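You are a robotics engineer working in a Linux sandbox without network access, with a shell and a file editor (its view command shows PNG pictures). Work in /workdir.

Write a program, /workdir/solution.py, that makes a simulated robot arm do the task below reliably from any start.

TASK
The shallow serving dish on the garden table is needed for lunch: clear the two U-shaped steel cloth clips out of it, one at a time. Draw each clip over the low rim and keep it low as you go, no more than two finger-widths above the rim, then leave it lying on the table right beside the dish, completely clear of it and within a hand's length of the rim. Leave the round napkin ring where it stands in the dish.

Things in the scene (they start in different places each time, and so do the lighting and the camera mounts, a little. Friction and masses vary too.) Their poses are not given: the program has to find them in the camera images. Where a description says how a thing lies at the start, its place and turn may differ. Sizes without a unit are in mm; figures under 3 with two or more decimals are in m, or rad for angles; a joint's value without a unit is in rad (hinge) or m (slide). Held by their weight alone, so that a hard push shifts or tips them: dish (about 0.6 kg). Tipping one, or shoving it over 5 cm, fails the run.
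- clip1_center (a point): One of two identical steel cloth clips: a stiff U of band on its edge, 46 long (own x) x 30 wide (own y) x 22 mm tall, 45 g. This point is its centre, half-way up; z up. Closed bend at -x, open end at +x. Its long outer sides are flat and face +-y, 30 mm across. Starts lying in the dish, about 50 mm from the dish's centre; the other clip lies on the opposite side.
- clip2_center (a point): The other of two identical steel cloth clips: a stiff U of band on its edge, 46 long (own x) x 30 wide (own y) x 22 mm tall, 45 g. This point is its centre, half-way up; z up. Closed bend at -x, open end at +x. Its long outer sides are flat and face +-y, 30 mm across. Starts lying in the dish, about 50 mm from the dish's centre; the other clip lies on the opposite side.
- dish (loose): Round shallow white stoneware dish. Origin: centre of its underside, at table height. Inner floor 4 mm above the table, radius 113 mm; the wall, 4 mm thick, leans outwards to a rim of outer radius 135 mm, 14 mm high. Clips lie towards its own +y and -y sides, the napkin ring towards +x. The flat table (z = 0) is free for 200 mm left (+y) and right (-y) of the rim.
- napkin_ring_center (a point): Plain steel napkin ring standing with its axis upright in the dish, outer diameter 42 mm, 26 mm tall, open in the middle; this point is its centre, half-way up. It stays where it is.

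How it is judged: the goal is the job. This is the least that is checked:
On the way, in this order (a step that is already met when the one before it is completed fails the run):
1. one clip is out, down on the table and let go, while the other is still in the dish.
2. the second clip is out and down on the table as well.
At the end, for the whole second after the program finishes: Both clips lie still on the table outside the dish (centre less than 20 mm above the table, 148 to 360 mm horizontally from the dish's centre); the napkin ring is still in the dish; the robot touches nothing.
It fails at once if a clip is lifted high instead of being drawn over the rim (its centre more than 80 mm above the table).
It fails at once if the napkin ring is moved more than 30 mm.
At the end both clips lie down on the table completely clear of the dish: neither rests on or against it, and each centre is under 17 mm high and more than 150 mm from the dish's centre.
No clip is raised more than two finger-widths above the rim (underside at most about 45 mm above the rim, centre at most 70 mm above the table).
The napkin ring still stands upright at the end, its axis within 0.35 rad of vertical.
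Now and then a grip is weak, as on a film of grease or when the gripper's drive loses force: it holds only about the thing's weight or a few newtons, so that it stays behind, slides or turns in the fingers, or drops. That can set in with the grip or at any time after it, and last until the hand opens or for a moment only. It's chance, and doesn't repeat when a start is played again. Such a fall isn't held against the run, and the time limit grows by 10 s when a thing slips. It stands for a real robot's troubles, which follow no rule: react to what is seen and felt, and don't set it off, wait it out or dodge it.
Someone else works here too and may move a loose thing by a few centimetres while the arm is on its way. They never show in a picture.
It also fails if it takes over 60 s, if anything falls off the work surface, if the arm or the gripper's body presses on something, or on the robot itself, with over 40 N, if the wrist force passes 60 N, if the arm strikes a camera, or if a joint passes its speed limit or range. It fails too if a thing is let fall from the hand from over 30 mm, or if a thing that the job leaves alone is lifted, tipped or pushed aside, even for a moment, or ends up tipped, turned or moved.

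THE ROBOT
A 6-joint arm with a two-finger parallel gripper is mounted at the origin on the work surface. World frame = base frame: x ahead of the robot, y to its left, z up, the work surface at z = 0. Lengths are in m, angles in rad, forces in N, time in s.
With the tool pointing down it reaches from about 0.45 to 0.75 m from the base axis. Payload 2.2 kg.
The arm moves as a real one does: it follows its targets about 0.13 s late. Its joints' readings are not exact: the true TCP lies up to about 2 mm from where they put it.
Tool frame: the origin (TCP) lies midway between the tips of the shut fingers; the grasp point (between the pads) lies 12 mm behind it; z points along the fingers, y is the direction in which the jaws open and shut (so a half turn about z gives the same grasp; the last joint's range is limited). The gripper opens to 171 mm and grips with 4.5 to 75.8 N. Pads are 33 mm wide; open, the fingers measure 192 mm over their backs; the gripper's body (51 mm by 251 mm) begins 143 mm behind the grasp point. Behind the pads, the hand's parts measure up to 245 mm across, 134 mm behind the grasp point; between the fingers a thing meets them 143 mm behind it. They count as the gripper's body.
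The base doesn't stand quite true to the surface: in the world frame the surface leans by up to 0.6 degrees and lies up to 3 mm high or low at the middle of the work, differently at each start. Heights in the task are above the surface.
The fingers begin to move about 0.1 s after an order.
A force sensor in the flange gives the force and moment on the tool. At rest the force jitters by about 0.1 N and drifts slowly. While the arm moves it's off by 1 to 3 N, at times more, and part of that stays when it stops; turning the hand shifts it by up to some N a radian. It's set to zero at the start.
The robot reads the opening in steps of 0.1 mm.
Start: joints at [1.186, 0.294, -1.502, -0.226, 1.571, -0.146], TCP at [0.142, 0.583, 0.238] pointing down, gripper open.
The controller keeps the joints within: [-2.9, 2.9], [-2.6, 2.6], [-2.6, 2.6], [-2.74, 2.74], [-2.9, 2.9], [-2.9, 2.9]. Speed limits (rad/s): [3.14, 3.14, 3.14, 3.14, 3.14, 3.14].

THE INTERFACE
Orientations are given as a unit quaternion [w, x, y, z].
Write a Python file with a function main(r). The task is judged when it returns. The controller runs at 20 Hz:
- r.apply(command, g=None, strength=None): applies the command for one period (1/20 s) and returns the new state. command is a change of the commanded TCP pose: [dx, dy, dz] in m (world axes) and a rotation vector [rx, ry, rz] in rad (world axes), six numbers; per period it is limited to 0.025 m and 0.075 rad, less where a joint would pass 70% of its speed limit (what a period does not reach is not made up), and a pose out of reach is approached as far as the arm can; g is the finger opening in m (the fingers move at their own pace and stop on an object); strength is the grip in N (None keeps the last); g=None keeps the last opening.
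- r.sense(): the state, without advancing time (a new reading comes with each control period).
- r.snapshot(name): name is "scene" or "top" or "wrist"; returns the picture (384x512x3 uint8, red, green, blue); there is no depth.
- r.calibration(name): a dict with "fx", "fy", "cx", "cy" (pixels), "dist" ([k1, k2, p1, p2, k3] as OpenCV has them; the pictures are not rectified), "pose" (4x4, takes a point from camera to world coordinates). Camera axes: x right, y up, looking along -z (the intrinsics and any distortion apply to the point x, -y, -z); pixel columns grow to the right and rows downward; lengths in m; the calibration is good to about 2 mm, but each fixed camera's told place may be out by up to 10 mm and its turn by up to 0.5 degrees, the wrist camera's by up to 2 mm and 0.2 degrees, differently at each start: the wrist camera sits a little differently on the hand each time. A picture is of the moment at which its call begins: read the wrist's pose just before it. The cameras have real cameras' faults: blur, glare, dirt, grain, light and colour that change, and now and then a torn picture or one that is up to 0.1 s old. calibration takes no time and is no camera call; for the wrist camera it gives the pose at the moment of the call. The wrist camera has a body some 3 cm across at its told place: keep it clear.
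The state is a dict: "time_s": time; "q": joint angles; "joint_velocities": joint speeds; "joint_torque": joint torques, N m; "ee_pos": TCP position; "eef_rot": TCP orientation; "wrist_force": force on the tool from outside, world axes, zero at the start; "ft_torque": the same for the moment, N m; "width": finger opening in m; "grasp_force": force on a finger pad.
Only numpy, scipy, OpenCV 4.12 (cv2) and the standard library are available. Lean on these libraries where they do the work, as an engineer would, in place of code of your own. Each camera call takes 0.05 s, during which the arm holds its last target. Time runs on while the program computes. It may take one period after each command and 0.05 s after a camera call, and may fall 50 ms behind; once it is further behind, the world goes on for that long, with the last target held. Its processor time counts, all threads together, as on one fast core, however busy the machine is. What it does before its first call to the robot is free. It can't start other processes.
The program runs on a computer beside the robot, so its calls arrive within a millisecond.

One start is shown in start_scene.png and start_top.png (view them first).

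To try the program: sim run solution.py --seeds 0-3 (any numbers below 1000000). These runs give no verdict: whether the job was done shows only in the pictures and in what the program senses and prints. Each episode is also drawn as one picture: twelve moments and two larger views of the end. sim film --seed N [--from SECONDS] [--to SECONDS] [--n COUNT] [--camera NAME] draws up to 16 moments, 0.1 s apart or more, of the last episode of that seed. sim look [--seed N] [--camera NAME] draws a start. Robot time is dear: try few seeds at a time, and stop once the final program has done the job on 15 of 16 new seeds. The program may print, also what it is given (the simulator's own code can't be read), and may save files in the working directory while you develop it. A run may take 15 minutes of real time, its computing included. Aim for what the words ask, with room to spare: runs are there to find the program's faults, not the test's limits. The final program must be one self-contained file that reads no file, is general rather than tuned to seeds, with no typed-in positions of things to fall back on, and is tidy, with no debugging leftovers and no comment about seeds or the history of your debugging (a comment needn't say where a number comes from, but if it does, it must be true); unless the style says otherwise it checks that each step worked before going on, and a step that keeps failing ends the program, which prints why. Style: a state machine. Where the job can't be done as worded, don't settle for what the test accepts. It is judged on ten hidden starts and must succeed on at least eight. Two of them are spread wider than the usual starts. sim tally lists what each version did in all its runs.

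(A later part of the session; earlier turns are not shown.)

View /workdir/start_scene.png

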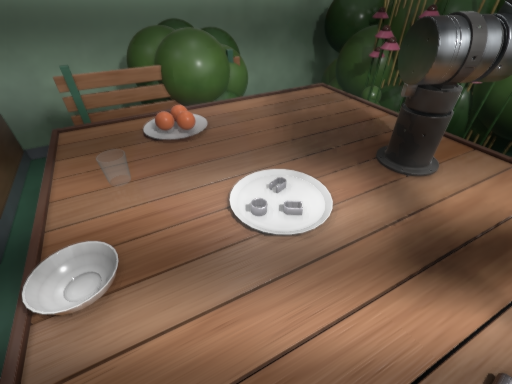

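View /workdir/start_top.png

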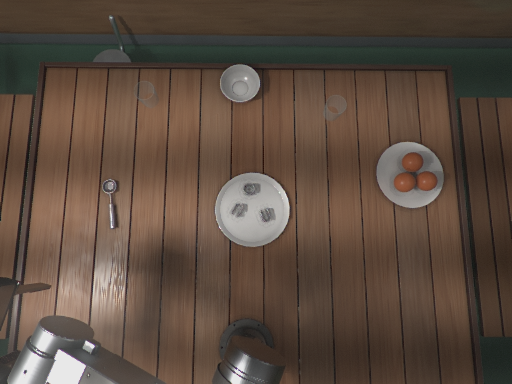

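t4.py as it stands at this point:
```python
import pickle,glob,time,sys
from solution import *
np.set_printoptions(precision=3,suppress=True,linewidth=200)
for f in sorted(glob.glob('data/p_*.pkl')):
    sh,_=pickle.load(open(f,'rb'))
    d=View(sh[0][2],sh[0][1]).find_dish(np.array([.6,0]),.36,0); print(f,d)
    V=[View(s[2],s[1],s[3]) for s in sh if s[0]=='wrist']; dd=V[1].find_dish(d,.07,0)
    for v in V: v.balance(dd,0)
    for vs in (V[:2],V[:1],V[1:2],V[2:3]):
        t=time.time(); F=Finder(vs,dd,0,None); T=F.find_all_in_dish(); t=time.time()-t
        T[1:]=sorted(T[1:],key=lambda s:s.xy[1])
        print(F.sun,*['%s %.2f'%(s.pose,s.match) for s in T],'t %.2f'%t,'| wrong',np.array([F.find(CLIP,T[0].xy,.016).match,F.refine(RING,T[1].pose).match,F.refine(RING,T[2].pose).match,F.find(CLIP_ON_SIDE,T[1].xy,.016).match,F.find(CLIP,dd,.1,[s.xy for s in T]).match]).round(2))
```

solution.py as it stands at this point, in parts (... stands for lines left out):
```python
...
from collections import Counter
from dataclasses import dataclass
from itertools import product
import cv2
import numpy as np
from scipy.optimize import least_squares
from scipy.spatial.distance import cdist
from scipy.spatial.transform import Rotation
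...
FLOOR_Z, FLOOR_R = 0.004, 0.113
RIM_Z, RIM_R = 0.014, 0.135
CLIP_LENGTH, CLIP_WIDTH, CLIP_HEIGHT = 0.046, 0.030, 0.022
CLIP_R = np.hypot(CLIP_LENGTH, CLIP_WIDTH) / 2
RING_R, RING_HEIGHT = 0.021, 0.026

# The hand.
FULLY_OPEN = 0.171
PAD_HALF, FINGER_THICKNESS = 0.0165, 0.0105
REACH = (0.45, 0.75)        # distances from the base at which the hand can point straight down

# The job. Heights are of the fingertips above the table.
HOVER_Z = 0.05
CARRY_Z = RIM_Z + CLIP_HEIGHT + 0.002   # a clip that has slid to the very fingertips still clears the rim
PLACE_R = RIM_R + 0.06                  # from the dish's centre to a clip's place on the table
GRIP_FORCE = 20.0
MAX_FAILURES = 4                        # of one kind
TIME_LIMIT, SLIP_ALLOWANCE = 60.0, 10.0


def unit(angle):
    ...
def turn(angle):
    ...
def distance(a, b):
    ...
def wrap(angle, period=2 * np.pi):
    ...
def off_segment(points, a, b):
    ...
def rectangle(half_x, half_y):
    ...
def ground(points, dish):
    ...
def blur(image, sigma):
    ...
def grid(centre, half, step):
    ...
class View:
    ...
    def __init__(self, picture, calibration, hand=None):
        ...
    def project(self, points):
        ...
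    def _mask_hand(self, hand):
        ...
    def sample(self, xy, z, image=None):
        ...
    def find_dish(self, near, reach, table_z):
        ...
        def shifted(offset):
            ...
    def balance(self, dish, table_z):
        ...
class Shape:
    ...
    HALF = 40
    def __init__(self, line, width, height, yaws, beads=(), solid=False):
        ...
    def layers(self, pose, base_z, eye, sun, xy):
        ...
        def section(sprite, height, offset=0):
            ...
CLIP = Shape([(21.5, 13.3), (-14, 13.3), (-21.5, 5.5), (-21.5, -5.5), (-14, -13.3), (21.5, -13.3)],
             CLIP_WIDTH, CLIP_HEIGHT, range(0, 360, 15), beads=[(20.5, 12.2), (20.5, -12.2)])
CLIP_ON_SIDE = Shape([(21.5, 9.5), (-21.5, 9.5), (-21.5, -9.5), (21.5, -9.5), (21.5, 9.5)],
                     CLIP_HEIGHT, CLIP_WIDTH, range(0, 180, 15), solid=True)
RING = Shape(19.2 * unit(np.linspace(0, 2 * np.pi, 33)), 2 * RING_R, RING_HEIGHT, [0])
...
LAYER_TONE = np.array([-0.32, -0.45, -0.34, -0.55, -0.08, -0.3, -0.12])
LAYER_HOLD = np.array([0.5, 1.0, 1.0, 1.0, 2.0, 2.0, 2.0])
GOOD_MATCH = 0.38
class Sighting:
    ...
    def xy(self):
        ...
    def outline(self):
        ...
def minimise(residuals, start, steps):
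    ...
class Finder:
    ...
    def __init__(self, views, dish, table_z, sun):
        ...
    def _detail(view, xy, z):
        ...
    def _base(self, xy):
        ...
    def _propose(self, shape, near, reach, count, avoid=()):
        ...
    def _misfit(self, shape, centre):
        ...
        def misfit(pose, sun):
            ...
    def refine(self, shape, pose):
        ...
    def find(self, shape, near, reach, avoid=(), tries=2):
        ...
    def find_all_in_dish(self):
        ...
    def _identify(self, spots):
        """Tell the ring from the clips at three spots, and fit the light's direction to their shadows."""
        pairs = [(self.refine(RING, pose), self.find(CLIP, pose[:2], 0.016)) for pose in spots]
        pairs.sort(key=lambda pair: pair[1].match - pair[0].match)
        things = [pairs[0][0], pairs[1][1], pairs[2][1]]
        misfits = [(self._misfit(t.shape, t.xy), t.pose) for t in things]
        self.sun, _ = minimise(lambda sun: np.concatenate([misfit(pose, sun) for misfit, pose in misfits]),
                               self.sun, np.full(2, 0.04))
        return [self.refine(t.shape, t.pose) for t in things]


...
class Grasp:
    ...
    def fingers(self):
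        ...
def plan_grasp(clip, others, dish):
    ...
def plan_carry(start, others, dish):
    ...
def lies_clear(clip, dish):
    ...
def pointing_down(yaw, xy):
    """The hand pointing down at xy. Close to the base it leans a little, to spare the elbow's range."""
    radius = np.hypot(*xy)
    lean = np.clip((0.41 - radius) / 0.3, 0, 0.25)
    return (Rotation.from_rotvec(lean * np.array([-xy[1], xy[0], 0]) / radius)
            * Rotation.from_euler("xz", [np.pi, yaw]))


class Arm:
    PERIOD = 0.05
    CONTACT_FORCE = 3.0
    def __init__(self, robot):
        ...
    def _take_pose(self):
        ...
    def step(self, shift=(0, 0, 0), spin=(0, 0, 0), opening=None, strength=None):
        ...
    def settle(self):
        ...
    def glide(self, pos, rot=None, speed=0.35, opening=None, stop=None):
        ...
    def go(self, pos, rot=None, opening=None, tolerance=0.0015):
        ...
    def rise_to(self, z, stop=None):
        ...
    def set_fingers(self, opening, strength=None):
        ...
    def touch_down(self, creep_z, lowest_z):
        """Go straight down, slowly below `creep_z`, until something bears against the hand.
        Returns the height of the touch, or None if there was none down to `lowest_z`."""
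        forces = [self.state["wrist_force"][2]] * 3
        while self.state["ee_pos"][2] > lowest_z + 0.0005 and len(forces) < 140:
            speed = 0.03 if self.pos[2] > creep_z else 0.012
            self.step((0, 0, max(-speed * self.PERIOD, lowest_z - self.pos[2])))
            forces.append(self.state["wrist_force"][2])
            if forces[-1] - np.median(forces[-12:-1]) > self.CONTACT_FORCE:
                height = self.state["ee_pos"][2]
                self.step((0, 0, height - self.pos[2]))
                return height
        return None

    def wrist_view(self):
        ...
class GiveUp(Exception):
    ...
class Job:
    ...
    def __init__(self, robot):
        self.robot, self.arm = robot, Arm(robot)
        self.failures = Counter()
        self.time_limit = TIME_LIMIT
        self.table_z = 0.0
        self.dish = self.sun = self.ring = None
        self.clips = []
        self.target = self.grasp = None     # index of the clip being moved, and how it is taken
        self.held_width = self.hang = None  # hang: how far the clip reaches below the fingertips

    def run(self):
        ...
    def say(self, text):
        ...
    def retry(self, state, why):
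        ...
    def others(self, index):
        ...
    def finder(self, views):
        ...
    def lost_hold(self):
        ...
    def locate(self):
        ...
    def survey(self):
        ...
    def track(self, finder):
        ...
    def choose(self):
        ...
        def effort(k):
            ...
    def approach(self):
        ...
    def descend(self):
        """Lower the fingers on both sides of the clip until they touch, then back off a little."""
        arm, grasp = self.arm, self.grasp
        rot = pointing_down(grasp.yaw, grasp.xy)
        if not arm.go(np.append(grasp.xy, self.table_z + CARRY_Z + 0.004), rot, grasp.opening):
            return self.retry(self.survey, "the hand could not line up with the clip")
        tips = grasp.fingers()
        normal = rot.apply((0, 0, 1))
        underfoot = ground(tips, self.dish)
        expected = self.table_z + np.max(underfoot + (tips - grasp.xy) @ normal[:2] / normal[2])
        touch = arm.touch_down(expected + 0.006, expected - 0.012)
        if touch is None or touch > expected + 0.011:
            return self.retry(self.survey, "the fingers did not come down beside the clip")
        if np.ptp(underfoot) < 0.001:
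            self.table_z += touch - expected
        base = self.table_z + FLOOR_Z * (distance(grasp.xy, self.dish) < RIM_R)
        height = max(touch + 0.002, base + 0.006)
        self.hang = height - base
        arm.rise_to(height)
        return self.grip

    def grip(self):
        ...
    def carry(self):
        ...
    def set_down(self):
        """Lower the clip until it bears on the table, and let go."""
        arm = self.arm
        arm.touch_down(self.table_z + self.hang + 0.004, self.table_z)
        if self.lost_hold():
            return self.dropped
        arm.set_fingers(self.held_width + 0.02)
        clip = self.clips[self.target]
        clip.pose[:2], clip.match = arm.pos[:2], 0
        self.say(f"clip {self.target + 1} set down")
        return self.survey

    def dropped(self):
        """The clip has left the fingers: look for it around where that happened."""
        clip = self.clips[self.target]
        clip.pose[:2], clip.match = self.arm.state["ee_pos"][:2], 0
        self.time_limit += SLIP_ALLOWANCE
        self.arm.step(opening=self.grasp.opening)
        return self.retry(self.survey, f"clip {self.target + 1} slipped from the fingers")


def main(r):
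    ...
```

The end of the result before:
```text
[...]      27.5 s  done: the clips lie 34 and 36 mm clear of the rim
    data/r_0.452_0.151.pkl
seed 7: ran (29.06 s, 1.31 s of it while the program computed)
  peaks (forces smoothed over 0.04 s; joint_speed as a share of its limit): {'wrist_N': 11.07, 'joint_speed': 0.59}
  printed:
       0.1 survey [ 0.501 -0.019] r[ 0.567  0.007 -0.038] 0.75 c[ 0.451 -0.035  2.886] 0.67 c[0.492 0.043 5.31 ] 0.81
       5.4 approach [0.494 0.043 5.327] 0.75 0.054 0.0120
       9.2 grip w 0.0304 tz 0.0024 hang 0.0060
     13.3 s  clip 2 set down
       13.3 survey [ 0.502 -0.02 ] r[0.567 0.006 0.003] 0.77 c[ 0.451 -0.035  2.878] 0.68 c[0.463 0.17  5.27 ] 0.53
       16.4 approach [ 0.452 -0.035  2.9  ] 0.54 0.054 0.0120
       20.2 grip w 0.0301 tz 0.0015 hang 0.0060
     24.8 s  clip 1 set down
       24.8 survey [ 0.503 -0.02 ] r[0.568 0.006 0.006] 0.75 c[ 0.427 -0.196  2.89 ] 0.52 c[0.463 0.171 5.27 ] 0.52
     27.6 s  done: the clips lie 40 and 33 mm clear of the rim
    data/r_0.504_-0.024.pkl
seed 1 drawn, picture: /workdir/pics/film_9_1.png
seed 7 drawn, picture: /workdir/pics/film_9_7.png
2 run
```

```bash
cd /workdir; cat > show.py <<'E'
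import pickle,sys
from solution import *
np.set_printoptions(precision=3,suppress=True,linewidth=200)
def panel(s,e,tone):
    v=View(s[2],s[1],s[3]); v.balance(e['dish'],e['tz'])
    im=cv2.cvtColor(np.clip(np.exp(v.tone)*200*(.6+.4*v.free),0,255).astype('u1'),cv2.COLOR_GRAY2BGR) if tone else s[2][...,::-1].copy()
    if tone:
      for k,p,m in e['things']:
        S={'r':RING,'c':CLIP,'s':CLIP_ON_SIDE}[k]; o=Sighting(S,p,m).outline(); px=v.project(np.c_[o,np.full(len(o),.024)]).astype('i4')
        cv2.polylines(im,[cv2.convexHull(px)],True,(0,0,255),1); cv2.putText(im,'%s%.2f'%(k,m),(px.max(0)+[-30,12]).tolist(),0,.4,(0,120,0),1)
    return im
if __name__=='__main__':
  rows=[]
  for f in sys.argv[1:]:
    sh,log,ev=pickle.load(open(f,'rb')); S=[s for s in sh if ev[s[4]][1]=='survey'][-4:]
    for tone in(0,1): rows.append(np.hstack([panel(s,ev[s[4]][2],tone) for s in S]))
  cv2.imwrite('m.png',np.vstack(rows))
E
python3 show.py data/r_*.pkl; python3 - <<'E'
import pickle
sh,log,ev=pickle.load(open('/workdir/data/r_0.504_-0.024.pkl','rb'))
for x,c,g,n in log:
    if 7.5<x['time_s']<13.8: print(n,'%.2f z %.4f dz %.4f w %.4f gf %.1f'%(x['time_s'],x['ee_pos'][2],c[2],x['width'],x['grasp_force']),x['wrist_force'].round(1))
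E
```

View /workdir/m.png

View /workdir/pics/film_9_1.png

```text
descend 7.55 z 0.0416 dz -0.0015 w 0.0540 gf 0.0 [-3.1 -4.4  0.8]
descend 7.60 z 0.0398 dz -0.0015 w 0.0540 gf 0.0 [-2.7 -3.3  0.9]
descend 7.65 z 0.0377 dz -0.0015 w 0.0540 gf 0.0 [-2.3 -3.4 -0.1]
descend 7.70 z 0.0358 dz -0.0015 w 0.0540 gf 0.0 [-3.2 -3.4  0.7]
descend 7.75 z 0.0341 dz -0.0015 w 0.0540 gf 0.0 [-2.9 -3.4 -0.2]
descend 7.80 z 0.0326 dz -0.0015 w 0.0540 gf 0.0 [-2.5 -3.4  1. ]
descend 7.85 z 0.0312 dz -0.0015 w 0.0540 gf 0.0 [-2.5 -3.5  0.1]
descend 7.90 z 0.0297 dz -0.0015 w 0.0540 gf 0.0 [-3.2 -3.8  0.2]
descend 7.95 z 0.0282 dz -0.0015 w 0.0540 gf 0.0 [-3.3 -3.7  0.6]
descend 8.00 z 0.0267 dz -0.0015 w 0.0540 gf 0.0 [-3.1 -4.1  0.6]
descend 8.05 z 0.0252 dz -0.0015 w 0.0540 gf 0.0 [-2.8 -3.9  0.5]
descend 8.10 z 0.0237 dz -0.0015 w 0.0540 gf 0.0 [-3.2 -3.4  0.2]
descend 8.15 z 0.0222 dz -0.0015 w 0.0540 gf 0.0 [-3.4 -3.7  0.1]
descend 8.20 z 0.0207 dz -0.0015 w 0.0540 gf 0.0 [-3.1 -4.  -0. ]
descend 8.25 z 0.0192 dz -0.0015 w 0.0540 gf 0.0 [-3.1 -4.2 -0. ]
descend 8.30 z 0.0177 dz -0.0015 w 0.0540 gf 0.0 [-3.  -4.4  0.4]
descend 8.35 z 0.0162 dz -0.0015 w 0.0540 gf 0.0 [-1.9 -4.1  0. ]
descend 8.40 z 0.0147 dz -0.0015 w 0.0540 gf 0.0 [-3.1 -3.7  0.3]
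descend 8.45 z 0.0132 dz -0.0015 w 0.0540 gf 0.0 [-2.8 -3.7  0.3]
descend 8.50 z 0.0117 dz -0.0006 w 0.0540 gf 0.0 [-3.  -4.   0.4]
descend 8.55 z 0.0102 dz -0.0006 w 0.0540 gf 0.0 [-2.6 -3.9  0.8]
descend 8.60 z 0.0090 dz -0.0006 w 0.0540 gf 0.0 [-2.9 -4.2  0.4]
descend 8.65 z 0.0084 dz -0.0006 w 0.0540 gf 0.0 [-3.1 -3.8  0.1]
descend 8.70 z 0.0080 dz -0.0006 w 0.0540 gf 0.0 [-2.9 -3.9  0.4]
descend 8.75 z 0.0076 dz -0.0006 w 0.0540 gf 0.0 [-3.  -3.8  0.4]
descend 8.80 z 0.0071 dz -0.0006 w 0.0540 gf 0.0 [-3.  -3.6 -0. ]
descend 8.85 z 0.0065 dz -0.0006 w 0.0540 gf 0.0 [-2.7 -3.5  0.2]
descend 8.90 z 0.0064 dz -0.0006 w 0.0540 gf 3.2 [-6.2 -4.3  6.3]
descend 8.95 z 0.0063 dz 0.0025 w 0.0540 gf 5.5 [-7.4 -4.2 11.4]
descend 9.00 z 0.0063 dz 0.0009 w 0.0540 gf 2.2 [-2.9 -3.6  5. ]
descend 9.05 z 0.0064 dz 0.0021 w 0.0540 gf 0.5 [-1.1 -3.3  1. ]
descend 9.10 z 0.0066 dz 0.0021 w 0.0540 gf 0.0 [-2.6 -3.7 -1.6]
descend 9.15 z 0.0077 dz 0.0009 w 0.0540 gf 0.0 [-3.3 -3.7 -1.1]
grip 9.20 z 0.0101 dz 0.0000 w 0.0540 gf 0.0 [-2.7 -3.8 -0.2]
grip 9.25 z 0.0122 dz 0.0000 w 0.0540 gf 0.0 [-3.  -3.6  0.2]
grip 9.30 z 0.0128 dz 0.0000 w 0.0512 gf 0.0 [-3.3 -4.1  0.3]
grip 9.35 z 0.0127 dz 0.0000 w 0.0461 gf 0.0 [-3.2 -4.  -0.3]
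grip 9.40 z 0.0125 dz 0.0000 w 0.0402 gf 0.0 [-3.3 -3.8 -0.5]
grip 9.45 z 0.0124 dz 0.0000 w 0.0340 gf 0.0 [-3.4 -3.8 -0.4]
grip 9.50 z 0.0125 dz 0.0000 w 0.0304 gf 19.7 [-3.3 -3.7 -0.3]
grip 9.55 z 0.0125 dz 0.0000 w 0.0304 gf 19.7 [-3.2 -3.6  0. ]
grip 9.60 z 0.0125 dz 0.0000 w 0.0304 gf 19.7 [-3.3 -3.4  0.3]
carry 9.65 z 0.0125 dz 0.0012 w 0.0304 gf 19.7 [-3.6 -3.8  0.4]
carry 9.70 z 0.0125 dz 0.0032 w 0.0304 gf 19.7 [-2.4 -3.8  0.1]
carry 9.75 z 0.0128 dz 0.0045 w 0.0304 gf 19.7 [-2.9 -3.6 -1.6]
carry 9.80 z 0.0146 dz 0.0051 w 0.0304 gf 19.7 [-3.2 -3.9 -2.5]
carry 9.85 z 0.0186 dz 0.0051 w 0.0304 gf 19.7 [-2.7 -3.9 -2.1]
carry 9.90 z 0.0241 dz 0.0045 w 0.0304 gf 19.7 [-2.5 -4.3 -1.2]
carry 9.95 z 0.0298 dz 0.0032 w 0.0304 gf 19.7 [-2.7 -4.1  0. ]
carry 10.00 z 0.0350 dz 0.0012 w 0.0304 gf 19.7 [-2.7 -3.3 -0.1]
carry 10.05 z 0.0390 dz 0.0000 w 0.0304 gf 19.7 [-2.7 -3.6  0.1]
carry 10.10 z 0.0413 dz 0.0000 w 0.0304 gf 19.7 [-3.3 -3.7  0.3]
carry 10.15 z 0.0417 dz 0.0000 w 0.0304 gf 19.7 [-3.  -4.8 -0.8]
carry 10.20 z 0.0410 dz 0.0000 w 0.0304 gf 19.7 [-3.3 -4.9 -1.7]
carry 10.25 z 0.0407 dz 0.0000 w 0.0304 gf 19.7 [-2.9 -4.6 -0.8]
carry 10.30 z 0.0404 dz 0.0000 w 0.0304 gf 19.7 [-2.3 -4.5 -0.1]
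carry 10.35 z 0.0399 dz 0.0000 w 0.0304 gf 19.7 [-3.1 -4.3 -1.6]
carry 10.40 z 0.0397 dz 0.0000 w 0.0304 gf 19.7 [-3.3 -5.4 -0.4]
carry 10.45 z 0.0399 dz 0.0000 w 0.0304 gf 19.7 [-2.5 -4.2 -0.4]
carry 10.50 z 0.0402 dz 0.0000 w 0.0304 gf 19.7 [-2.5 -5.  -0.3]
carry 10.55 z 0.0404 dz 0.0000 w 0.0304 gf 19.7 [-2.9 -5.   0.3]
carry 10.60 z 0.0405 dz 0.0000 w 0.0304 gf 19.7 [-2.9 -4.7 -0.5]
carry 10.65 z 0.0405 dz 0.0000 w 0.0304 gf 19.7 [-3.3 -3.9  0.4]
carry 10.70 z 0.0406 dz 0.0000 w 0.0304 gf 19.7 [-3.7 -4.1 -0.8]
carry 10.75 z 0.0406 dz 0.0000 w 0.0304 gf 19.7 [-3.5 -4.3 -0.5]
carry 10.80 z 0.0405 dz 0.0000 w 0.0304 gf 19.7 [-3.7 -4.  -0.8]
carry 10.85 z 0.0406 dz 0.0000 w 0.0304 gf 19.7 [-3.  -3.9 -0.1]
carry 10.90 z 0.0406 dz 0.0000 w 0.0304 gf 19.7 [-2.6 -3.8 -0.3]
carry 10.95 z 0.0406 dz 0.0000 w 0.0304 gf 19.7 [-3.  -4.  -1.8]
carry 11.00 z 0.0410 dz 0.0000 w 0.0304 gf 19.7 [-1.9 -2.7 -0.9]
carry 11.05 z 0.0412 dz 0.0000 w 0.0304 gf 19.7 [-2.9 -3.4 -0.4]
carry 11.10 z 0.0412 dz 0.0000 w 0.0304 gf 19.7 [-3.1 -3.5 -1. ]
carry 11.15 z 0.0410 dz 0.0000 w 0.0304 gf 19.7 [-3.3 -3.6 -0.6]
carry 11.20 z 0.0408 dz 0.0000 w 0.0304 gf 19.7 [-3.6 -3.5 -0.1]
carry 11.25 z 0.0408 dz 0.0000 w 0.0304 gf 19.7 [-3.5 -3.6 -0.4]
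carry 11.30 z 0.0407 dz 0.0000 w 0.0304 gf 19.7 [-3.2 -3.4 -0.4]
carry 11.35 z 0.0407 dz 0.0000 w 0.0304 gf 19.7 [-2.7 -4.2 -0.5]
carry 11.40 z 0.0407 dz 0.0000 w 0.0304 gf 19.7 [-2.3 -4.5 -0.8]
carry 11.45 z 0.0407 dz 0.0000 w 0.0304 gf 19.7 [-2.3 -4.9 -0.8]
carry 11.50 z 0.0407 dz 0.0000 w 0.0304 gf 19.7 [-2.1 -4.8 -0.7]
set_down 11.60 z 0.0407 dz -0.0015 w 0.0304 gf 19.7 [-2.1 -5.2 -0.6]
set_down 11.65 z 0.0405 dz -0.0015 w 0.0304 gf 19.7 [-2.2 -4.6 -0.3]
set_down 11.70 z 0.0397 dz -0.0015 w 0.0304 gf 19.7 [-2.7 -4.3 -0. ]
set_down 11.75 z 0.0386 dz -0.0015 w 0.0304 gf 19.7 [-2.8 -4.2  0.1]
set_down 11.80 z 0.0372 dz -0.0015 w 0.0304 gf 19.7 [-2.9 -4.3  0. ]
set_down 11.85 z 0.0354 dz -0.0015 w 0.0304 gf 19.7 [-2.9 -3.9 -0.6]
set_down 11.90 z 0.0336 dz -0.0015 w 0.0304 gf 19.7 [-3.2 -3.  -0.3]
set_down 11.95 z 0.0320 dz -0.0015 w 0.0304 gf 19.7 [-2.8 -3.9 -0.3]
set_down 12.00 z 0.0305 dz -0.0015 w 0.0304 gf 19.7 [-2.8 -3.7 -0.4]
set_down 12.05 z 0.0291 dz -0.0015 w 0.0304 gf 19.7 [-3.  -3.7 -0.2]
set_down 12.10 z 0.0276 dz -0.0015 w 0.0304 gf 19.7 [-2.6 -4.  -0.3]
set_down 12.15 z 0.0261 dz -0.0015 w 0.0304 gf 19.7 [-2.8 -4.  -0.3]
set_down 12.20 z 0.0247 dz -0.0015 w 0.0304 gf 19.7 [-2.6 -3.9 -0.4]
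set_down 12.25 z 0.0232 dz -0.0015 w 0.0304 gf 19.7 [-2.4 -3.8  0.2]
set_down 12.30 z 0.0217 dz -0.0015 w 0.0304 gf 19.7 [-2.8 -3.8 -0. ]
set_down 12.35 z 0.0202 dz -0.0015 w 0.0304 gf 19.7 [-3.2 -4.  -0.1]
set_down 12.40 z 0.0187 dz -0.0015 w 0.0304 gf 19.7 [-3.4 -3.7 -0.2]
set_down 12.45 z 0.0172 dz -0.0015 w 0.0304 gf 19.7 [-3.3 -4.   0.3]
set_down 12.50 z 0.0157 dz -0.0015 w 0.0304 gf 19.7 [-3.6 -3.7  0.2]
set_down 12.55 z 0.0142 dz -0.0006 w 0.0304 gf 19.7 [-3.  -3.4 -0.5]
set_down 12.60 z 0.0127 dz -0.0006 w 0.0304 gf 19.7 [-2.5 -3.7 -0.8]
set_down 12.65 z 0.0116 dz -0.0006 w 0.0304 gf 19.7 [-2.7 -3.  -0.2]
set_down 12.70 z 0.0110 dz -0.0006 w 0.0304 gf 19.7 [-2.9 -3.4  0. ]
set_down 12.75 z 0.0106 dz -0.0006 w 0.0304 gf 19.7 [-2.6 -3.3  0. ]
set_down 12.80 z 0.0102 dz -0.0006 w 0.0304 gf 19.7 [-2.6 -3.6  0. ]
set_down 12.85 z 0.0096 dz -0.0006 w 0.0304 gf 19.7 [-2.6 -3.3 -0.5]
set_down 12.90 z 0.0094 dz -0.0006 w 0.0304 gf 19.7 [-3.7 -3.6  3.3]
set_down 12.95 z 0.0093 dz 0.0020 w 0.0304 gf 19.7 [-4.9 -3.6  8. ]
set_down 13.00 z 0.0094 dz 0.0000 w 0.0304 gf 19.7 [-3.  -3.6  5.4]
set_down 13.05 z 0.0094 dz 0.0000 w 0.0304 gf 19.7 [-2.4 -3.2  3. ]
set_down 13.10 z 0.0090 dz 0.0000 w 0.0332 gf 0.0 [-3.4 -3.8  0.4]
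set_down 13.15 z 0.0086 dz 0.0000 w 0.0383 gf 0.0 [-3.4 -3.7 -0.1]
set_down 13.20 z 0.0088 dz 0.0000 w 0.0443 gf 0.0 [-2.6 -4.1  0.3]
set_down 13.25 z 0.0090 dz 0.0000 w 0.0483 gf 0.0 [-2.6 -3.8  0.2]
set_down 13.30 z 0.0090 dz 0.0000 w 0.0497 gf 0.0 [-2.6 -3.8  0.3]
survey 13.35 z 0.0091 dz 0.0012 w 0.0501 gf 0.0 [-2.7 -3.8  0.2]
survey 13.40 z 0.0091 dz 0.0033 w 0.0504 gf 0.0 [-2.8 -4.  -0.1]
survey 13.45 z 0.0097 dz 0.0048 w 0.0504 gf 0.0 [-2.5 -4.  -0.4]
survey 13.50 z 0.0117 dz 0.0058 w 0.0504 gf 0.0 [-2.9 -3.8 -1.3]
survey 13.55 z 0.0157 dz 0.0064 w 0.0504 gf 0.0 [-3.1 -4.3 -2.1]
survey 13.60 z 0.0213 dz 0.0064 w 0.0504 gf 0.0 [-2.7 -3.8 -1.5]
survey 13.65 z 0.0278 dz 0.0058 w 0.0504 gf 0.0 [-3.5 -4.7 -0.9]
survey 13.70 z 0.0345 dz 0.0048 w 0.0504 gf 0.0 [-2.8 -4.1 -0.7]
survey 13.75 z 0.0408 dz 0.0033 w 0.0504 gf 0.0 [-2.8 -4.  -0.1]
```

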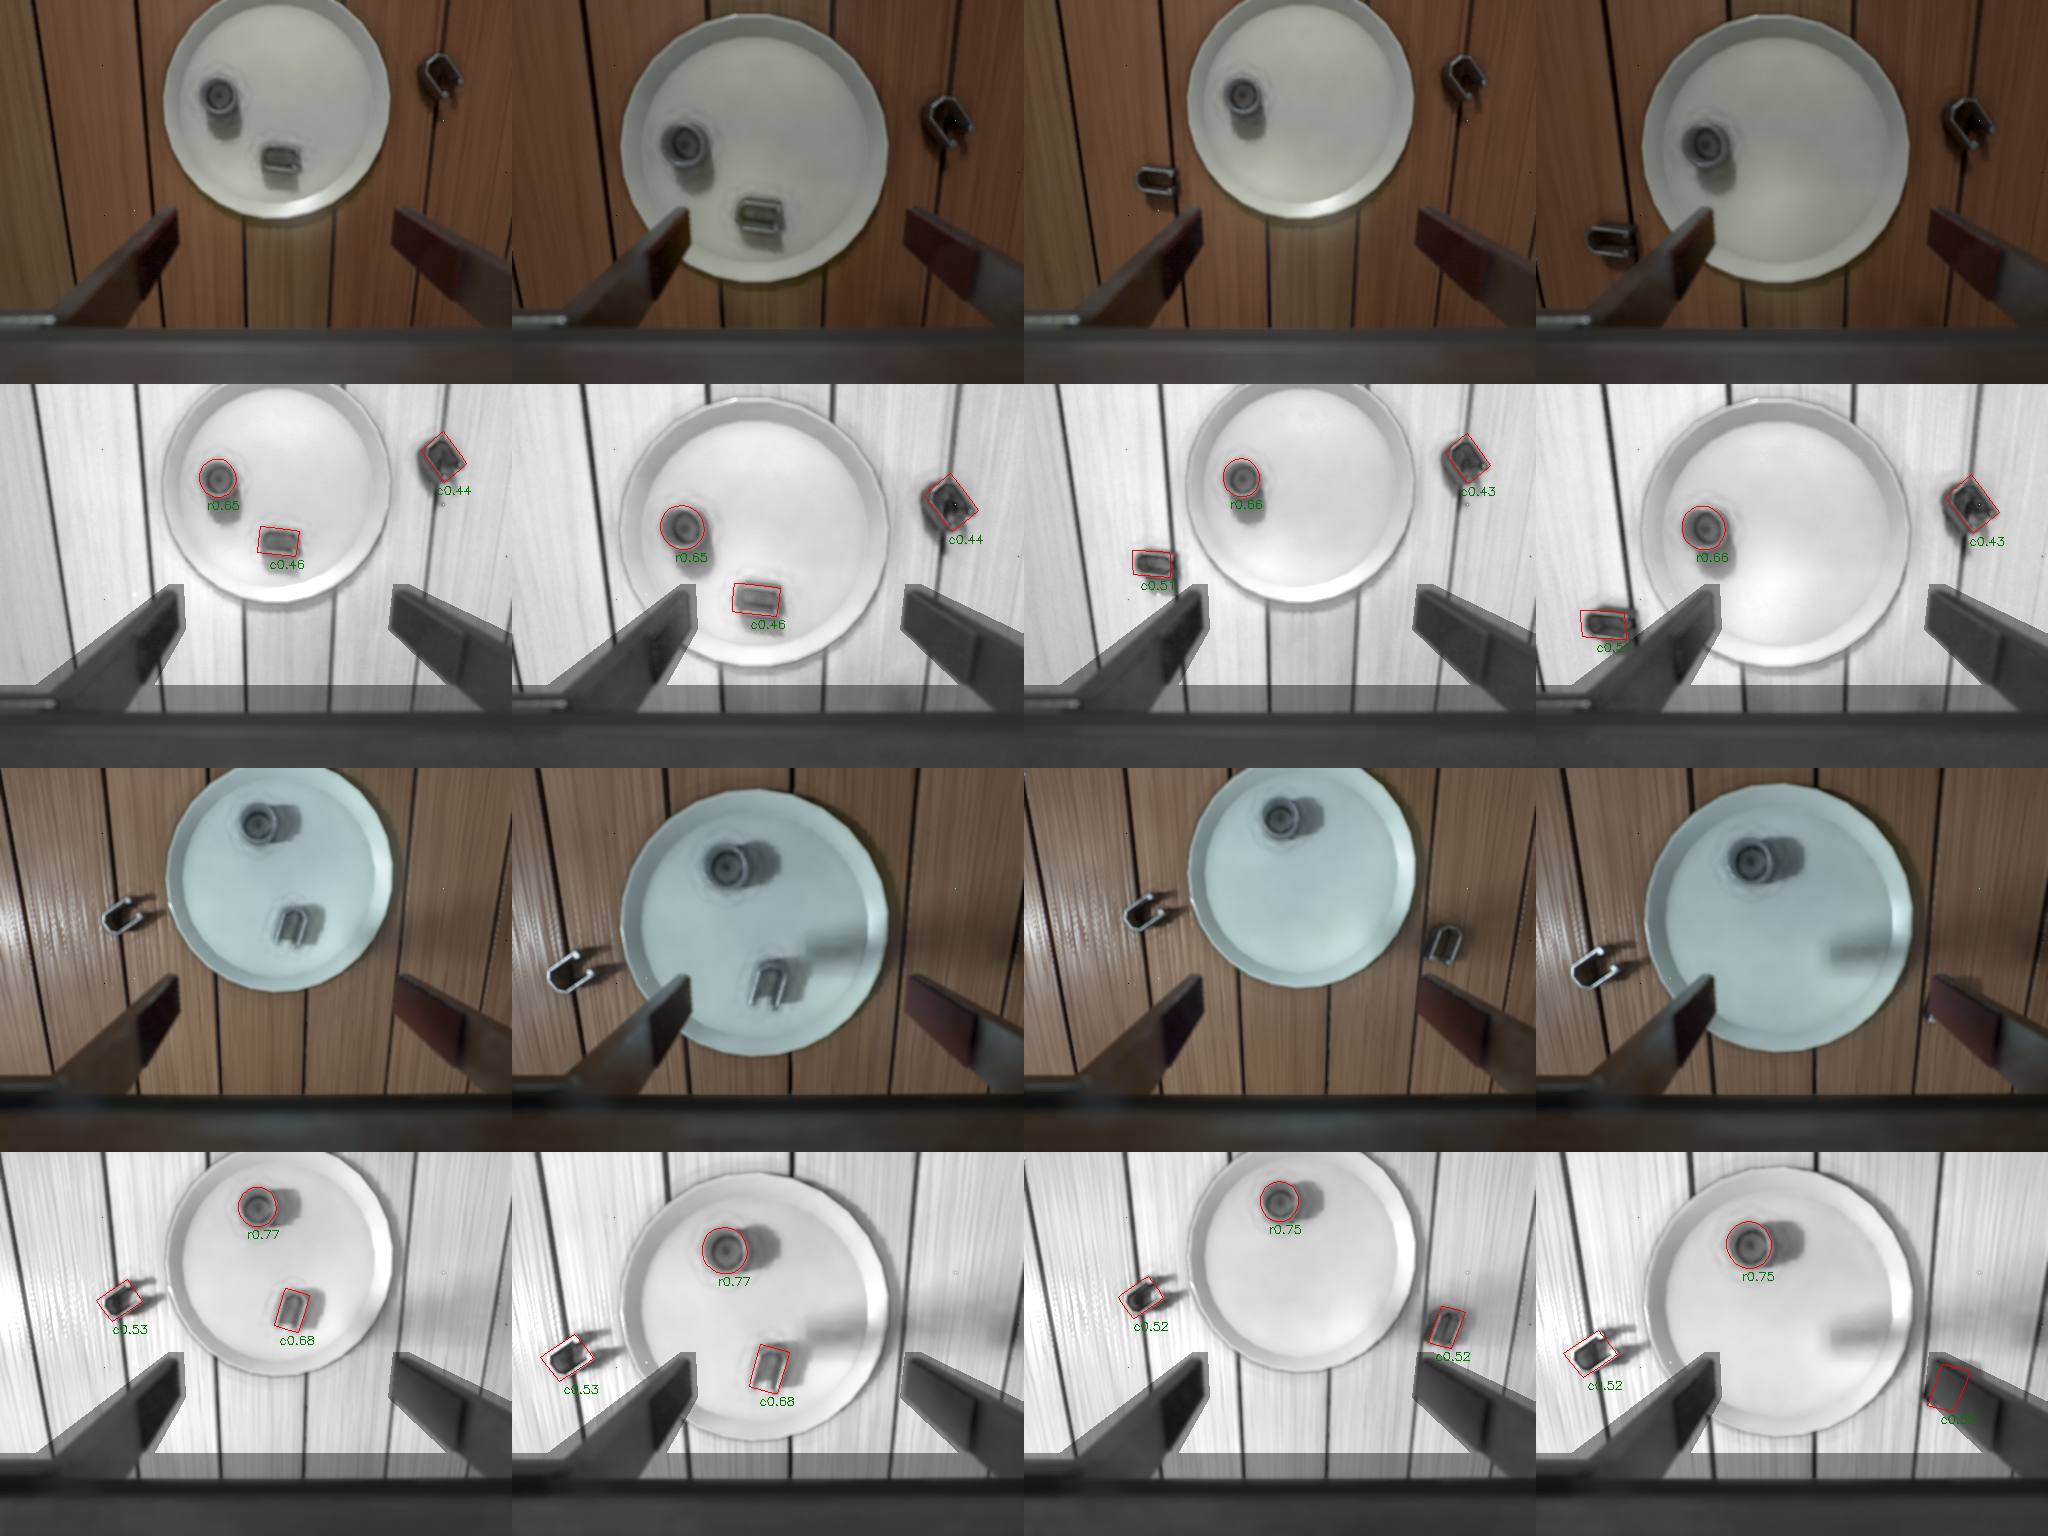

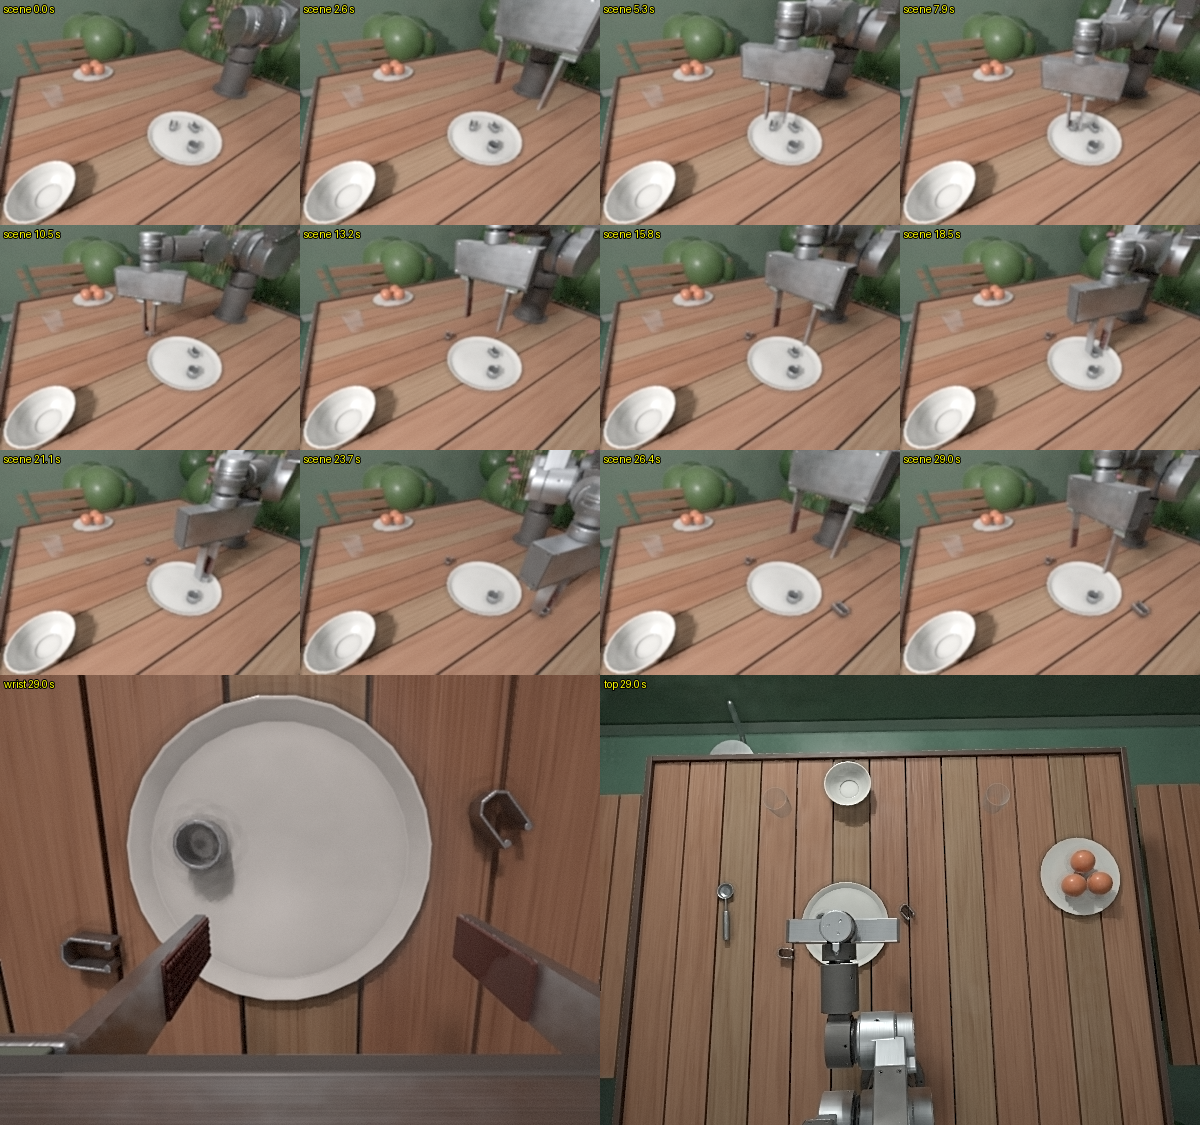

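```bash
cd /workdir; sim tally; python3 - <<'E'
s=open('solution.py').read()
def rep(a,b):
    global s
    assert s.count(a)==1,a
    s=s.replace(a,b)
a=s.index('        pairs = [(self.refine(RING'); b=s.index('\n\n# ----',a)
s=s[:a]+'''        pairs = [(self.refine(RING, pose), self.find(CLIP, pose[:2], 0.016, tries=1)) for pose in spots]
        pairs.sort(key=lambda pair: pair[1].match - pair[0].match)
        ring, *clips = pairs[0][0], pairs[1][1], pairs[2][1]
        misfits = [(self._misfit(thing.shape, thing.xy), thing.pose) for thing in (ring, *clips)]

        def left_over(sun):
            return np.concatenate([misfit(pose, sun) for misfit, pose in misfits])

        suns = [length * turn(angle) @ self.sun for length in (0.6, 0.85, 1.1, 1.5) for angle in (-0.26, 0, 0.26)]
        self.sun, _ = minimise(left_over, min(suns, key=lambda sun: np.sum(left_over(sun) ** 2)), np.full(2, 0.04))
        return [self.refine(RING, ring.pose)] + [self.find(CLIP, clip.xy, 0.016) for clip in clips]
'''+s[b:]
rep("CONTACT_FORCE = 3.0","CONTACT_FORCE = 2.5")
rep("else 0.012","else 0.008")
rep('''                self.step((0, 0, height - self.pos[2]))''','''                self.step((0, 0, height + 0.0005 - self.pos[2]))''')
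rep("self.table_z = 0.0\n","self.table_z, self.table_touched = 0.0, False\n")
a=s.index('        touch = arm.touch_down(expected'); b=s.index('        arm.rise_to(height)\n        return self.grip')
s=s[:a]+'''        level = np.ptp(underfoot) < 0.001
        if level and self.table_touched:
            touch = arm.touch_down(expected, expected + GRIP_Z)
            landed = touch is None
        else:
            touch = arm.touch_down(expected + (0.005 if self.table_touched else 0.008), expected - 0.012)
            landed = touch is not None and touch < expected + 0.011
        if not landed:
            self.table_touched = False
            return self.retry(self.survey, "the fingers did not come down beside the clip")
        if level and not self.table_touched:
            self.table_z, self.table_touched = self.table_z + touch - expected, True
        base = self.table_z + FLOOR_Z * (distance(grasp.xy, self.dish) < RIM_R)
        height = max(arm.pos[2] + 0.0015 * (touch is not None), base + GRIP_Z)
        self.hang = height - base
'''+s[b:]
rep('''"""Lower the fingers on both sides of the clip until they touch, then back off a little."""''','''"""Lower the fingers on both sides of the clip. Until the table's height is known, and near the
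        dish's wall, they go down to a light touch and then back off."""''')
rep("HOVER_Z = 0.05\n","GRIP_Z = 0.006                          # above what the clip lies on\nHOVER_Z = 0.05\n")
rep("self.hang + 0.004","self.hang + 0.003")
rep('''        clip = self.clips[self.target]
        clip.pose[:2], clip.match = self.arm.state["ee_pos"][:2], 0
        self.time_limit += SLIP_ALLOWANCE
        self.arm.step(opening=self.grasp.opening)
''','''        arm, clip = self.arm, self.clips[self.target]
        clip.pose[:2], clip.match = arm.state["ee_pos"][:2], 0
        self.time_limit += SLIP_ALLOWANCE
        if arm.set_fingers(0.0) > 0.002:    # still caught by some part: put it down before opening
            clip.pose[:2] = arm.pos[:2]
            arm.touch_down(arm.pos[2] - 0.008, self.table_z + FLOOR_Z)
            arm.set_fingers(self.grasp.opening)
''')
open('solution.py','w').write(s)
E
OMP_NUM_THREADS=1 python3 t4.py | cut -c1-120
cat > hook.py <<'E'
def HOOK(s,c,g,st):
    J=s.job; d=s.__dict__.setdefault('h',dict(done=set(),n=0))
    if s.ev and s.ev[-1][1]=='carry' and J.target not in d['done']:
        rr=np.random.default_rng(int(s.ev[0][2]['dish'][0]*1e4)+J.target).uniform(.10,.125)
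        if distance(J.arm.state['ee_pos'][:2],J.dish)>rr: d['done'].add(J.target); d['n']=4; print('DROP',rr)
    if d['n']: d['n']-=1; g=.034 if d['n'] else 0.
    return c,g,st
E
mk(){ (cat solution.py; sed "/#HOOK#/r $1" tail.py) > dev.py; }; mk hook.py; sim run dev.py --seeds 8-11
```

```text
version 1, probe.py: 1 runs, on seeds 0; peak wrist force 0 N, highest fall 0 mm, largest shift of a thing to be left alone 0 mm
version 2, probe.py: 6 runs, on seeds 1-6; peak wrist force 2 N, highest fall 0 mm, largest shift of a thing to be left alone 0 mm
version 3, dev.py: 2 runs, on seeds 1,7; peak wrist force 12 N, highest fall 0 mm, largest shift of a thing to be left alone 2 mm
The program as it stands hasn't run.
data/p_0.454_0.152.pkl [0.452 0.151]
[-1.108 -0.138] [ 0.472  0.207 -0.026] 0.76 [0.465 0.085 3.911] 0.75 [0.399 0.136 4.543] 0.55 t 2.77 | wrong [0.3  0.24 
[-1.126 -0.142] [0.472 0.207 0.06 ] 0.76 [0.465 0.085 3.904] 0.76 [0.399 0.135 4.561] 0.60 t 1.43 | wrong [0.31 0.24 0.2
[-1.148 -0.146] [ 0.472  0.207 -0.204] 0.76 [0.465 0.085 3.916] 0.74 [0.4   0.136 4.518] 0.53 t 1.39 | wrong [0.28 0.2  
[-0.756 -0.54 ] [0.467 0.088 0.2  ] 0.32 [0.403 0.134 4.748] 0.34 [0.467 0.205 3.138] 0.24 t 1.67 | wrong [0.   0.18 0.2
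data/p_0.470_0.076.pkl [0.467 0.075]
[-0.591 -0.891] [0.533 0.04  0.1  ] 0.68 [0.449 0.021 1.572] 0.68 [0.43  0.119 3.098] 0.57 t 1.50 | wrong [0.35 0.33 0.1
[-0.587 -0.863] [0.533 0.04  0.21 ] 0.68 [0.449 0.02  1.563] 0.71 [0.43  0.119 3.112] 0.62 t 0.82 | wrong [0.35 0.33 0.1
[-0.599 -0.894] [ 0.533  0.04  -0.105] 0.69 [0.45  0.022 1.583] 0.66 [0.43  0.119 3.15 ] 0.53 t 0.74 | wrong [0.36 0.32 
[-0.733 -0.695] [0.534 0.041 0.133] 0.61 [0.45  0.02  1.583] 0.67 [0.431 0.117 3.057] 0.72 t 0.73 | wrong [0.29 0.   0.3
data/p_0.510_-0.060.pkl [ 0.509 -0.06 ]
[ 0.831 -1.263] [ 0.579 -0.048 -0.027] 0.70 [ 0.503 -0.121  4.08 ] 0.67 [0.49  0.003 4.139] 0.69 t 1.48 | wrong [ 0.19  
[ 0.846 -1.235] [ 0.578 -0.048 -0.031] 0.73 [ 0.503 -0.121  4.08 ] 0.66 [0.489 0.003 4.144] 0.65 t 0.82 | wrong [ 0.22  
[ 0.823 -1.28 ] [ 0.579 -0.048  0.012] 0.68 [ 0.503 -0.121  4.087] 0.68 [0.49  0.003 4.137] 0.74 t 0.80 | wrong [ 0.23  
[ 0.641 -0.865] [ 0.58  -0.047 -0.076] 0.60 [ 0.504 -0.121  4.094] 0.67 [0.491 0.003 4.133] 0.74 t 1.48 | wrong [0.18 0.
data/p_0.542_0.108.pkl [0.542 0.106]
[ 0.177 -1.071] [0.626 0.108 0.061] 0.69 [0.556 0.074 0.275] 0.71 [0.517 0.152 3.609] 0.63 t 1.67 | wrong [0.34 0.27 0.2
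[ 0.006 -1.108] [ 0.627  0.108 -0.214] 0.77 [0.557 0.075 0.268] 0.76 [0.518 0.152 3.605] 0.74 t 0.76 | wrong [0.31 0.24 
[ 0.271 -1.061] [ 0.625  0.109 -0.37 ] 0.53 [0.556 0.074 0.271] 0.65 [0.517 0.152 3.601] 0.57 t 0.79 | wrong [0.34 0.26 
[-0.002 -1.164] [ 0.628  0.108 -0.105] 0.76 [0.559 0.075 0.264] 0.78 [0.52  0.151 3.618] 0.72 t 0.84 | wrong [0.27 0.25 
data/p_0.562_-0.016.pkl [ 0.56  -0.016]
[ 0.032 -1.132] [ 0.617 -0.012  0.002] 0.77 [ 0.512 -0.043  0.78 ] 0.70 [0.573 0.047 0.334] 0.81 t 1.58 | wrong [0.26 0.
[ 0.033 -1.147] [ 0.617 -0.012  0.025] 0.77 [ 0.511 -0.043  0.765] 0.73 [0.573 0.047 0.334] 0.80 t 0.87 | wrong [0.4  0.
[ 0.032 -1.111] [ 0.617 -0.012  0.014] 0.77 [ 0.513 -0.043  0.811] 0.70 [0.574 0.047 0.337] 0.82 t 0.81 | wrong [0.25 0.
[ 0.033 -1.15 ] [ 0.619 -0.011  0.067] 0.74 [ 0.514 -0.044  0.784] 0.75 [0.576 0.047 0.335] 0.79 t 0.83 | wrong [0.25 0.
data/p_0.626_-0.004.pkl [ 0.624 -0.003]
[ 0.003 -1.325] [ 0.668 -0.031  0.06 ] 0.70 [ 0.576 -0.056  0.358] 0.57 [0.641 0.057 3.371] 0.70 t 1.57 | wrong [0.25 0.
[-0.012 -1.324] [ 0.668 -0.031 -0.016] 0.71 [ 0.576 -0.056  0.343] 0.66 [0.641 0.057 3.381] 0.68 t 0.80 | wrong [0.24 0.
[ 0.005 -1.502] [ 0.668 -0.031 -0.001] 0.69 [ 0.577 -0.055  0.38 ] 0.50 [0.641 0.058 3.39 ] 0.69 t 0.76 | wrong [0.24 0.
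[-0.056 -1.171] [ 0.671 -0.028  0.176] 0.72 [ 0.578 -0.055  0.353] 0.67 [0.643 0.059 3.373] 0.72 t 0.80 | wrong [0.26 0.
seed 8: ran (24.12 s, 2.62 s of it while the program computed)
  peaks (forces smoothed over 0.04 s; joint_speed as a share of its limit): {'wrist_N': 10.24, 'joint_speed': 0.41}
  printed:
       0.1 survey [0.459 0.031] r[ 0.532  0.044 -0.142] 0.73 c[ 0.449 -0.032  1.826] 0.70 c[0.428 0.074 0.744] 0.75
       4.9 approach [ 0.452 -0.032  1.821] 0.78 0.054 0.0120
       9.5 grip w 0.0300 tz 0.0006 hang 0.0060
    DROP 0.10798424000861859
     11.6 s  clip 1 slipped from the fingers
     14.6 s  the ring or a clip was not seen clearly
       11.6 survey [0.46  0.031] r[ 0.532  0.044 -0.142] 0.73 c[ 0.427 -0.14   1.821] 0.00 c[0.428 0.074 0.744] 0.75
     17.1 s  the ring or a clip was not seen clearly
       15.1 survey [0.46  0.031] r[ 0.532  0.044 -0.142] 0.73 c[ 0.427 -0.14   1.821] 0.00 c[0.428 0.074 0.744] 0.75
     19.8 s  the ring or a clip was not seen clearly
       17.7 survey [0.46  0.031] r[ 0.532  0.044 -0.142] 0.73 c[ 0.427 -0.14   1.821] 0.00 c[0.428 0.074 0.744] 0.75
     22.3 s  the ring or a clip was not seen clearly
     22.3 s  giving up: the ring or a clip was not seen clearly, 4 times
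    data/r_0.464_0.024.pkl
seed 9: ran (24.18 s, 1.38 s of it while the program computed)
  peaks (forces smoothed over 0.04 s; joint_speed as a share of its limit): {'wrist_N': 8.49, 'joint_speed': 0.57}
  printed:
       0.1 survey [0.587 0.019] r[ 0.631  0.064 -0.073] 0.73 c[ 0.571 -0.018  0.231] 0.63 c[0.557 0.05  2.146] 0.72
       5.1 approach [0.558 0.05  2.147] 0.59 0.054 0.0120
       9.6 grip w 0.0300 tz -0.0003 hang 0.0060
    DROP 0.1117556041366082
     11.9 s  clip 2 slipped from the fingers
       11.9 survey [0.588 0.019] r[0.631 0.064 0.002] 0.74 c[ 0.571 -0.019  0.235] 0.68 s[0.538 0.194 0.003] 0.53
       14.9 approach [ 0.571 -0.02   0.24 ] 0.63 0.054 0.0120
       17.6 grip w 0.0299 tz -0.0003 hang 0.0060
    DROP 0.1179222001345341
     19.9 s  clip 1 slipped from the fingers
       19.9 survey [0.587 0.02 ] r[0.631 0.064 0.082] 0.76 s[ 0.537 -0.145  0.171] 0.38 s[0.538 0.194 0.013] 0.47
     22.5 s  done: the clips lie 17 and 31 mm clear of the rim
    data/r_0.600_0.023.pkl
seed 10: ran (30.77 s, 2.87 s of it while the program computed)
  peaks (forces smoothed over 0.04 s; joint_speed as a share of its limit): {'wrist_N': 7.59, 'joint_speed': 0.41}
  printed:
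       0.1 survey [0.541 0.022] r[0.61  0.02  0.036] 0.72 c[ 0.539 -0.031  5.004] 0.72 c[0.537 0.061 6.083] 0.79
       5.1 approach [ 0.542 -0.031  4.997] 0.73 0.054 0.0120
       9.5 grip w 0.0300 tz 0.0023 hang 0.0060
    DROP 0.1071699883297136
     12.6 s  clip 1 set down
     15.5 s  the ring or a clip was not seen clearly
       12.6 survey [0.541 0.021] r[0.61  0.02  0.036] 0.72 c[ 0.545 -0.173  4.997] 0.00 c[0.537 0.061 6.083] 0.79
       16.1 survey [0.542 0.022] r[0.611 0.021 0.064] 0.73 c[ 0.637 -0.164 -0.004] 0.42 c[0.537 0.061 6.087] 0.77
       18.6 approach [0.539 0.061 6.128] 0.64 0.054 0.0120
       21.4 grip w 0.0299 tz 0.0023 hang 0.0060
    DROP 0.10751745255045171
     23.7 s  clip 2 slipped from the fingers
     26.2 s  the ring or a clip was not seen clearly
       23.7 survey [0.541 0.022] r[0.611 0.021 0.064] 0.73 c[ 0.637 -0.164 -0.004] 0.42 c[0.508 0.19  6.128] 0.00
       26.8 survey [0.542 0.022] r[0.611 0.021 0.063] 0.74 c[ 0.638 -0.164 -0.006] 0.42 s[0.507 0.206 1.99 ] 0.46
     28.9 s  done: the clips lie 50 and 27 mm clear of the rim
    data/r_0.545_0.019.pkl
seed 11: ran (25.97 s, 2.48 s of it while the program computed)
  peaks (forces smoothed over 0.04 s; joint_speed as a share of its limit): {'wrist_N': 11.17, 'joint_speed': 0.42}
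  printed:
       0.1 survey [ 0.448 -0.1  ] r[ 0.523 -0.097 -0.099] 0.72 c[ 0.418 -0.143  4.524] 0.68 c[ 0.418 -0.049  1.103] 0.77
       5.5 approach [ 0.421 -0.141  4.553] 0.64 0.054 0.0120
       10.9 grip w 0.0300 tz -0.0023 hang 0.0060
    DROP 0.11250812686446568
     13.2 s  clip 1 slipped from the fingers
     16.6 s  the ring or a clip was not seen clearly
       13.2 survey [ 0.449 -0.1  ] r[ 0.523 -0.097 -0.099] 0.72 c[ 0.378 -0.259  4.553] 0.00 c[ 0.418 -0.049  1.103] 0.77
     19.1 s  the ring or a clip was not seen clearly
       17.0 survey [ 0.448 -0.1  ] r[ 0.523 -0.097 -0.099] 0.72 c[ 0.378 -0.259  4.553] 0.00 c[ 0.418 -0.049  1.103] 0.77
     21.6 s  the ring or a clip was not seen clearly
       19.6 survey [ 0.449 -0.1  ] r[ 0.523 -0.097 -0.099] 0.72 c[ 0.378 -0.259  4.553] 0.00 c[ 0.418 -0.049  1.103] 0.77
     24.1 s  the ring or a clip was not seen clearly
     24.1 s  giving up: the ring or a clip was not seen clearly, 4 times
    data/r_0.441_-0.101.pkl
seed 8 drawn, picture: /workdir/pics/film_13_8.png
seed 9 drawn, picture: /workdir/pics/film_13_9.png
seed 10 drawn, picture: /workdir/pics/film_13_10.png
seed 11 drawn, picture: /workdir/pics/film_13_11.png
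4 run
```

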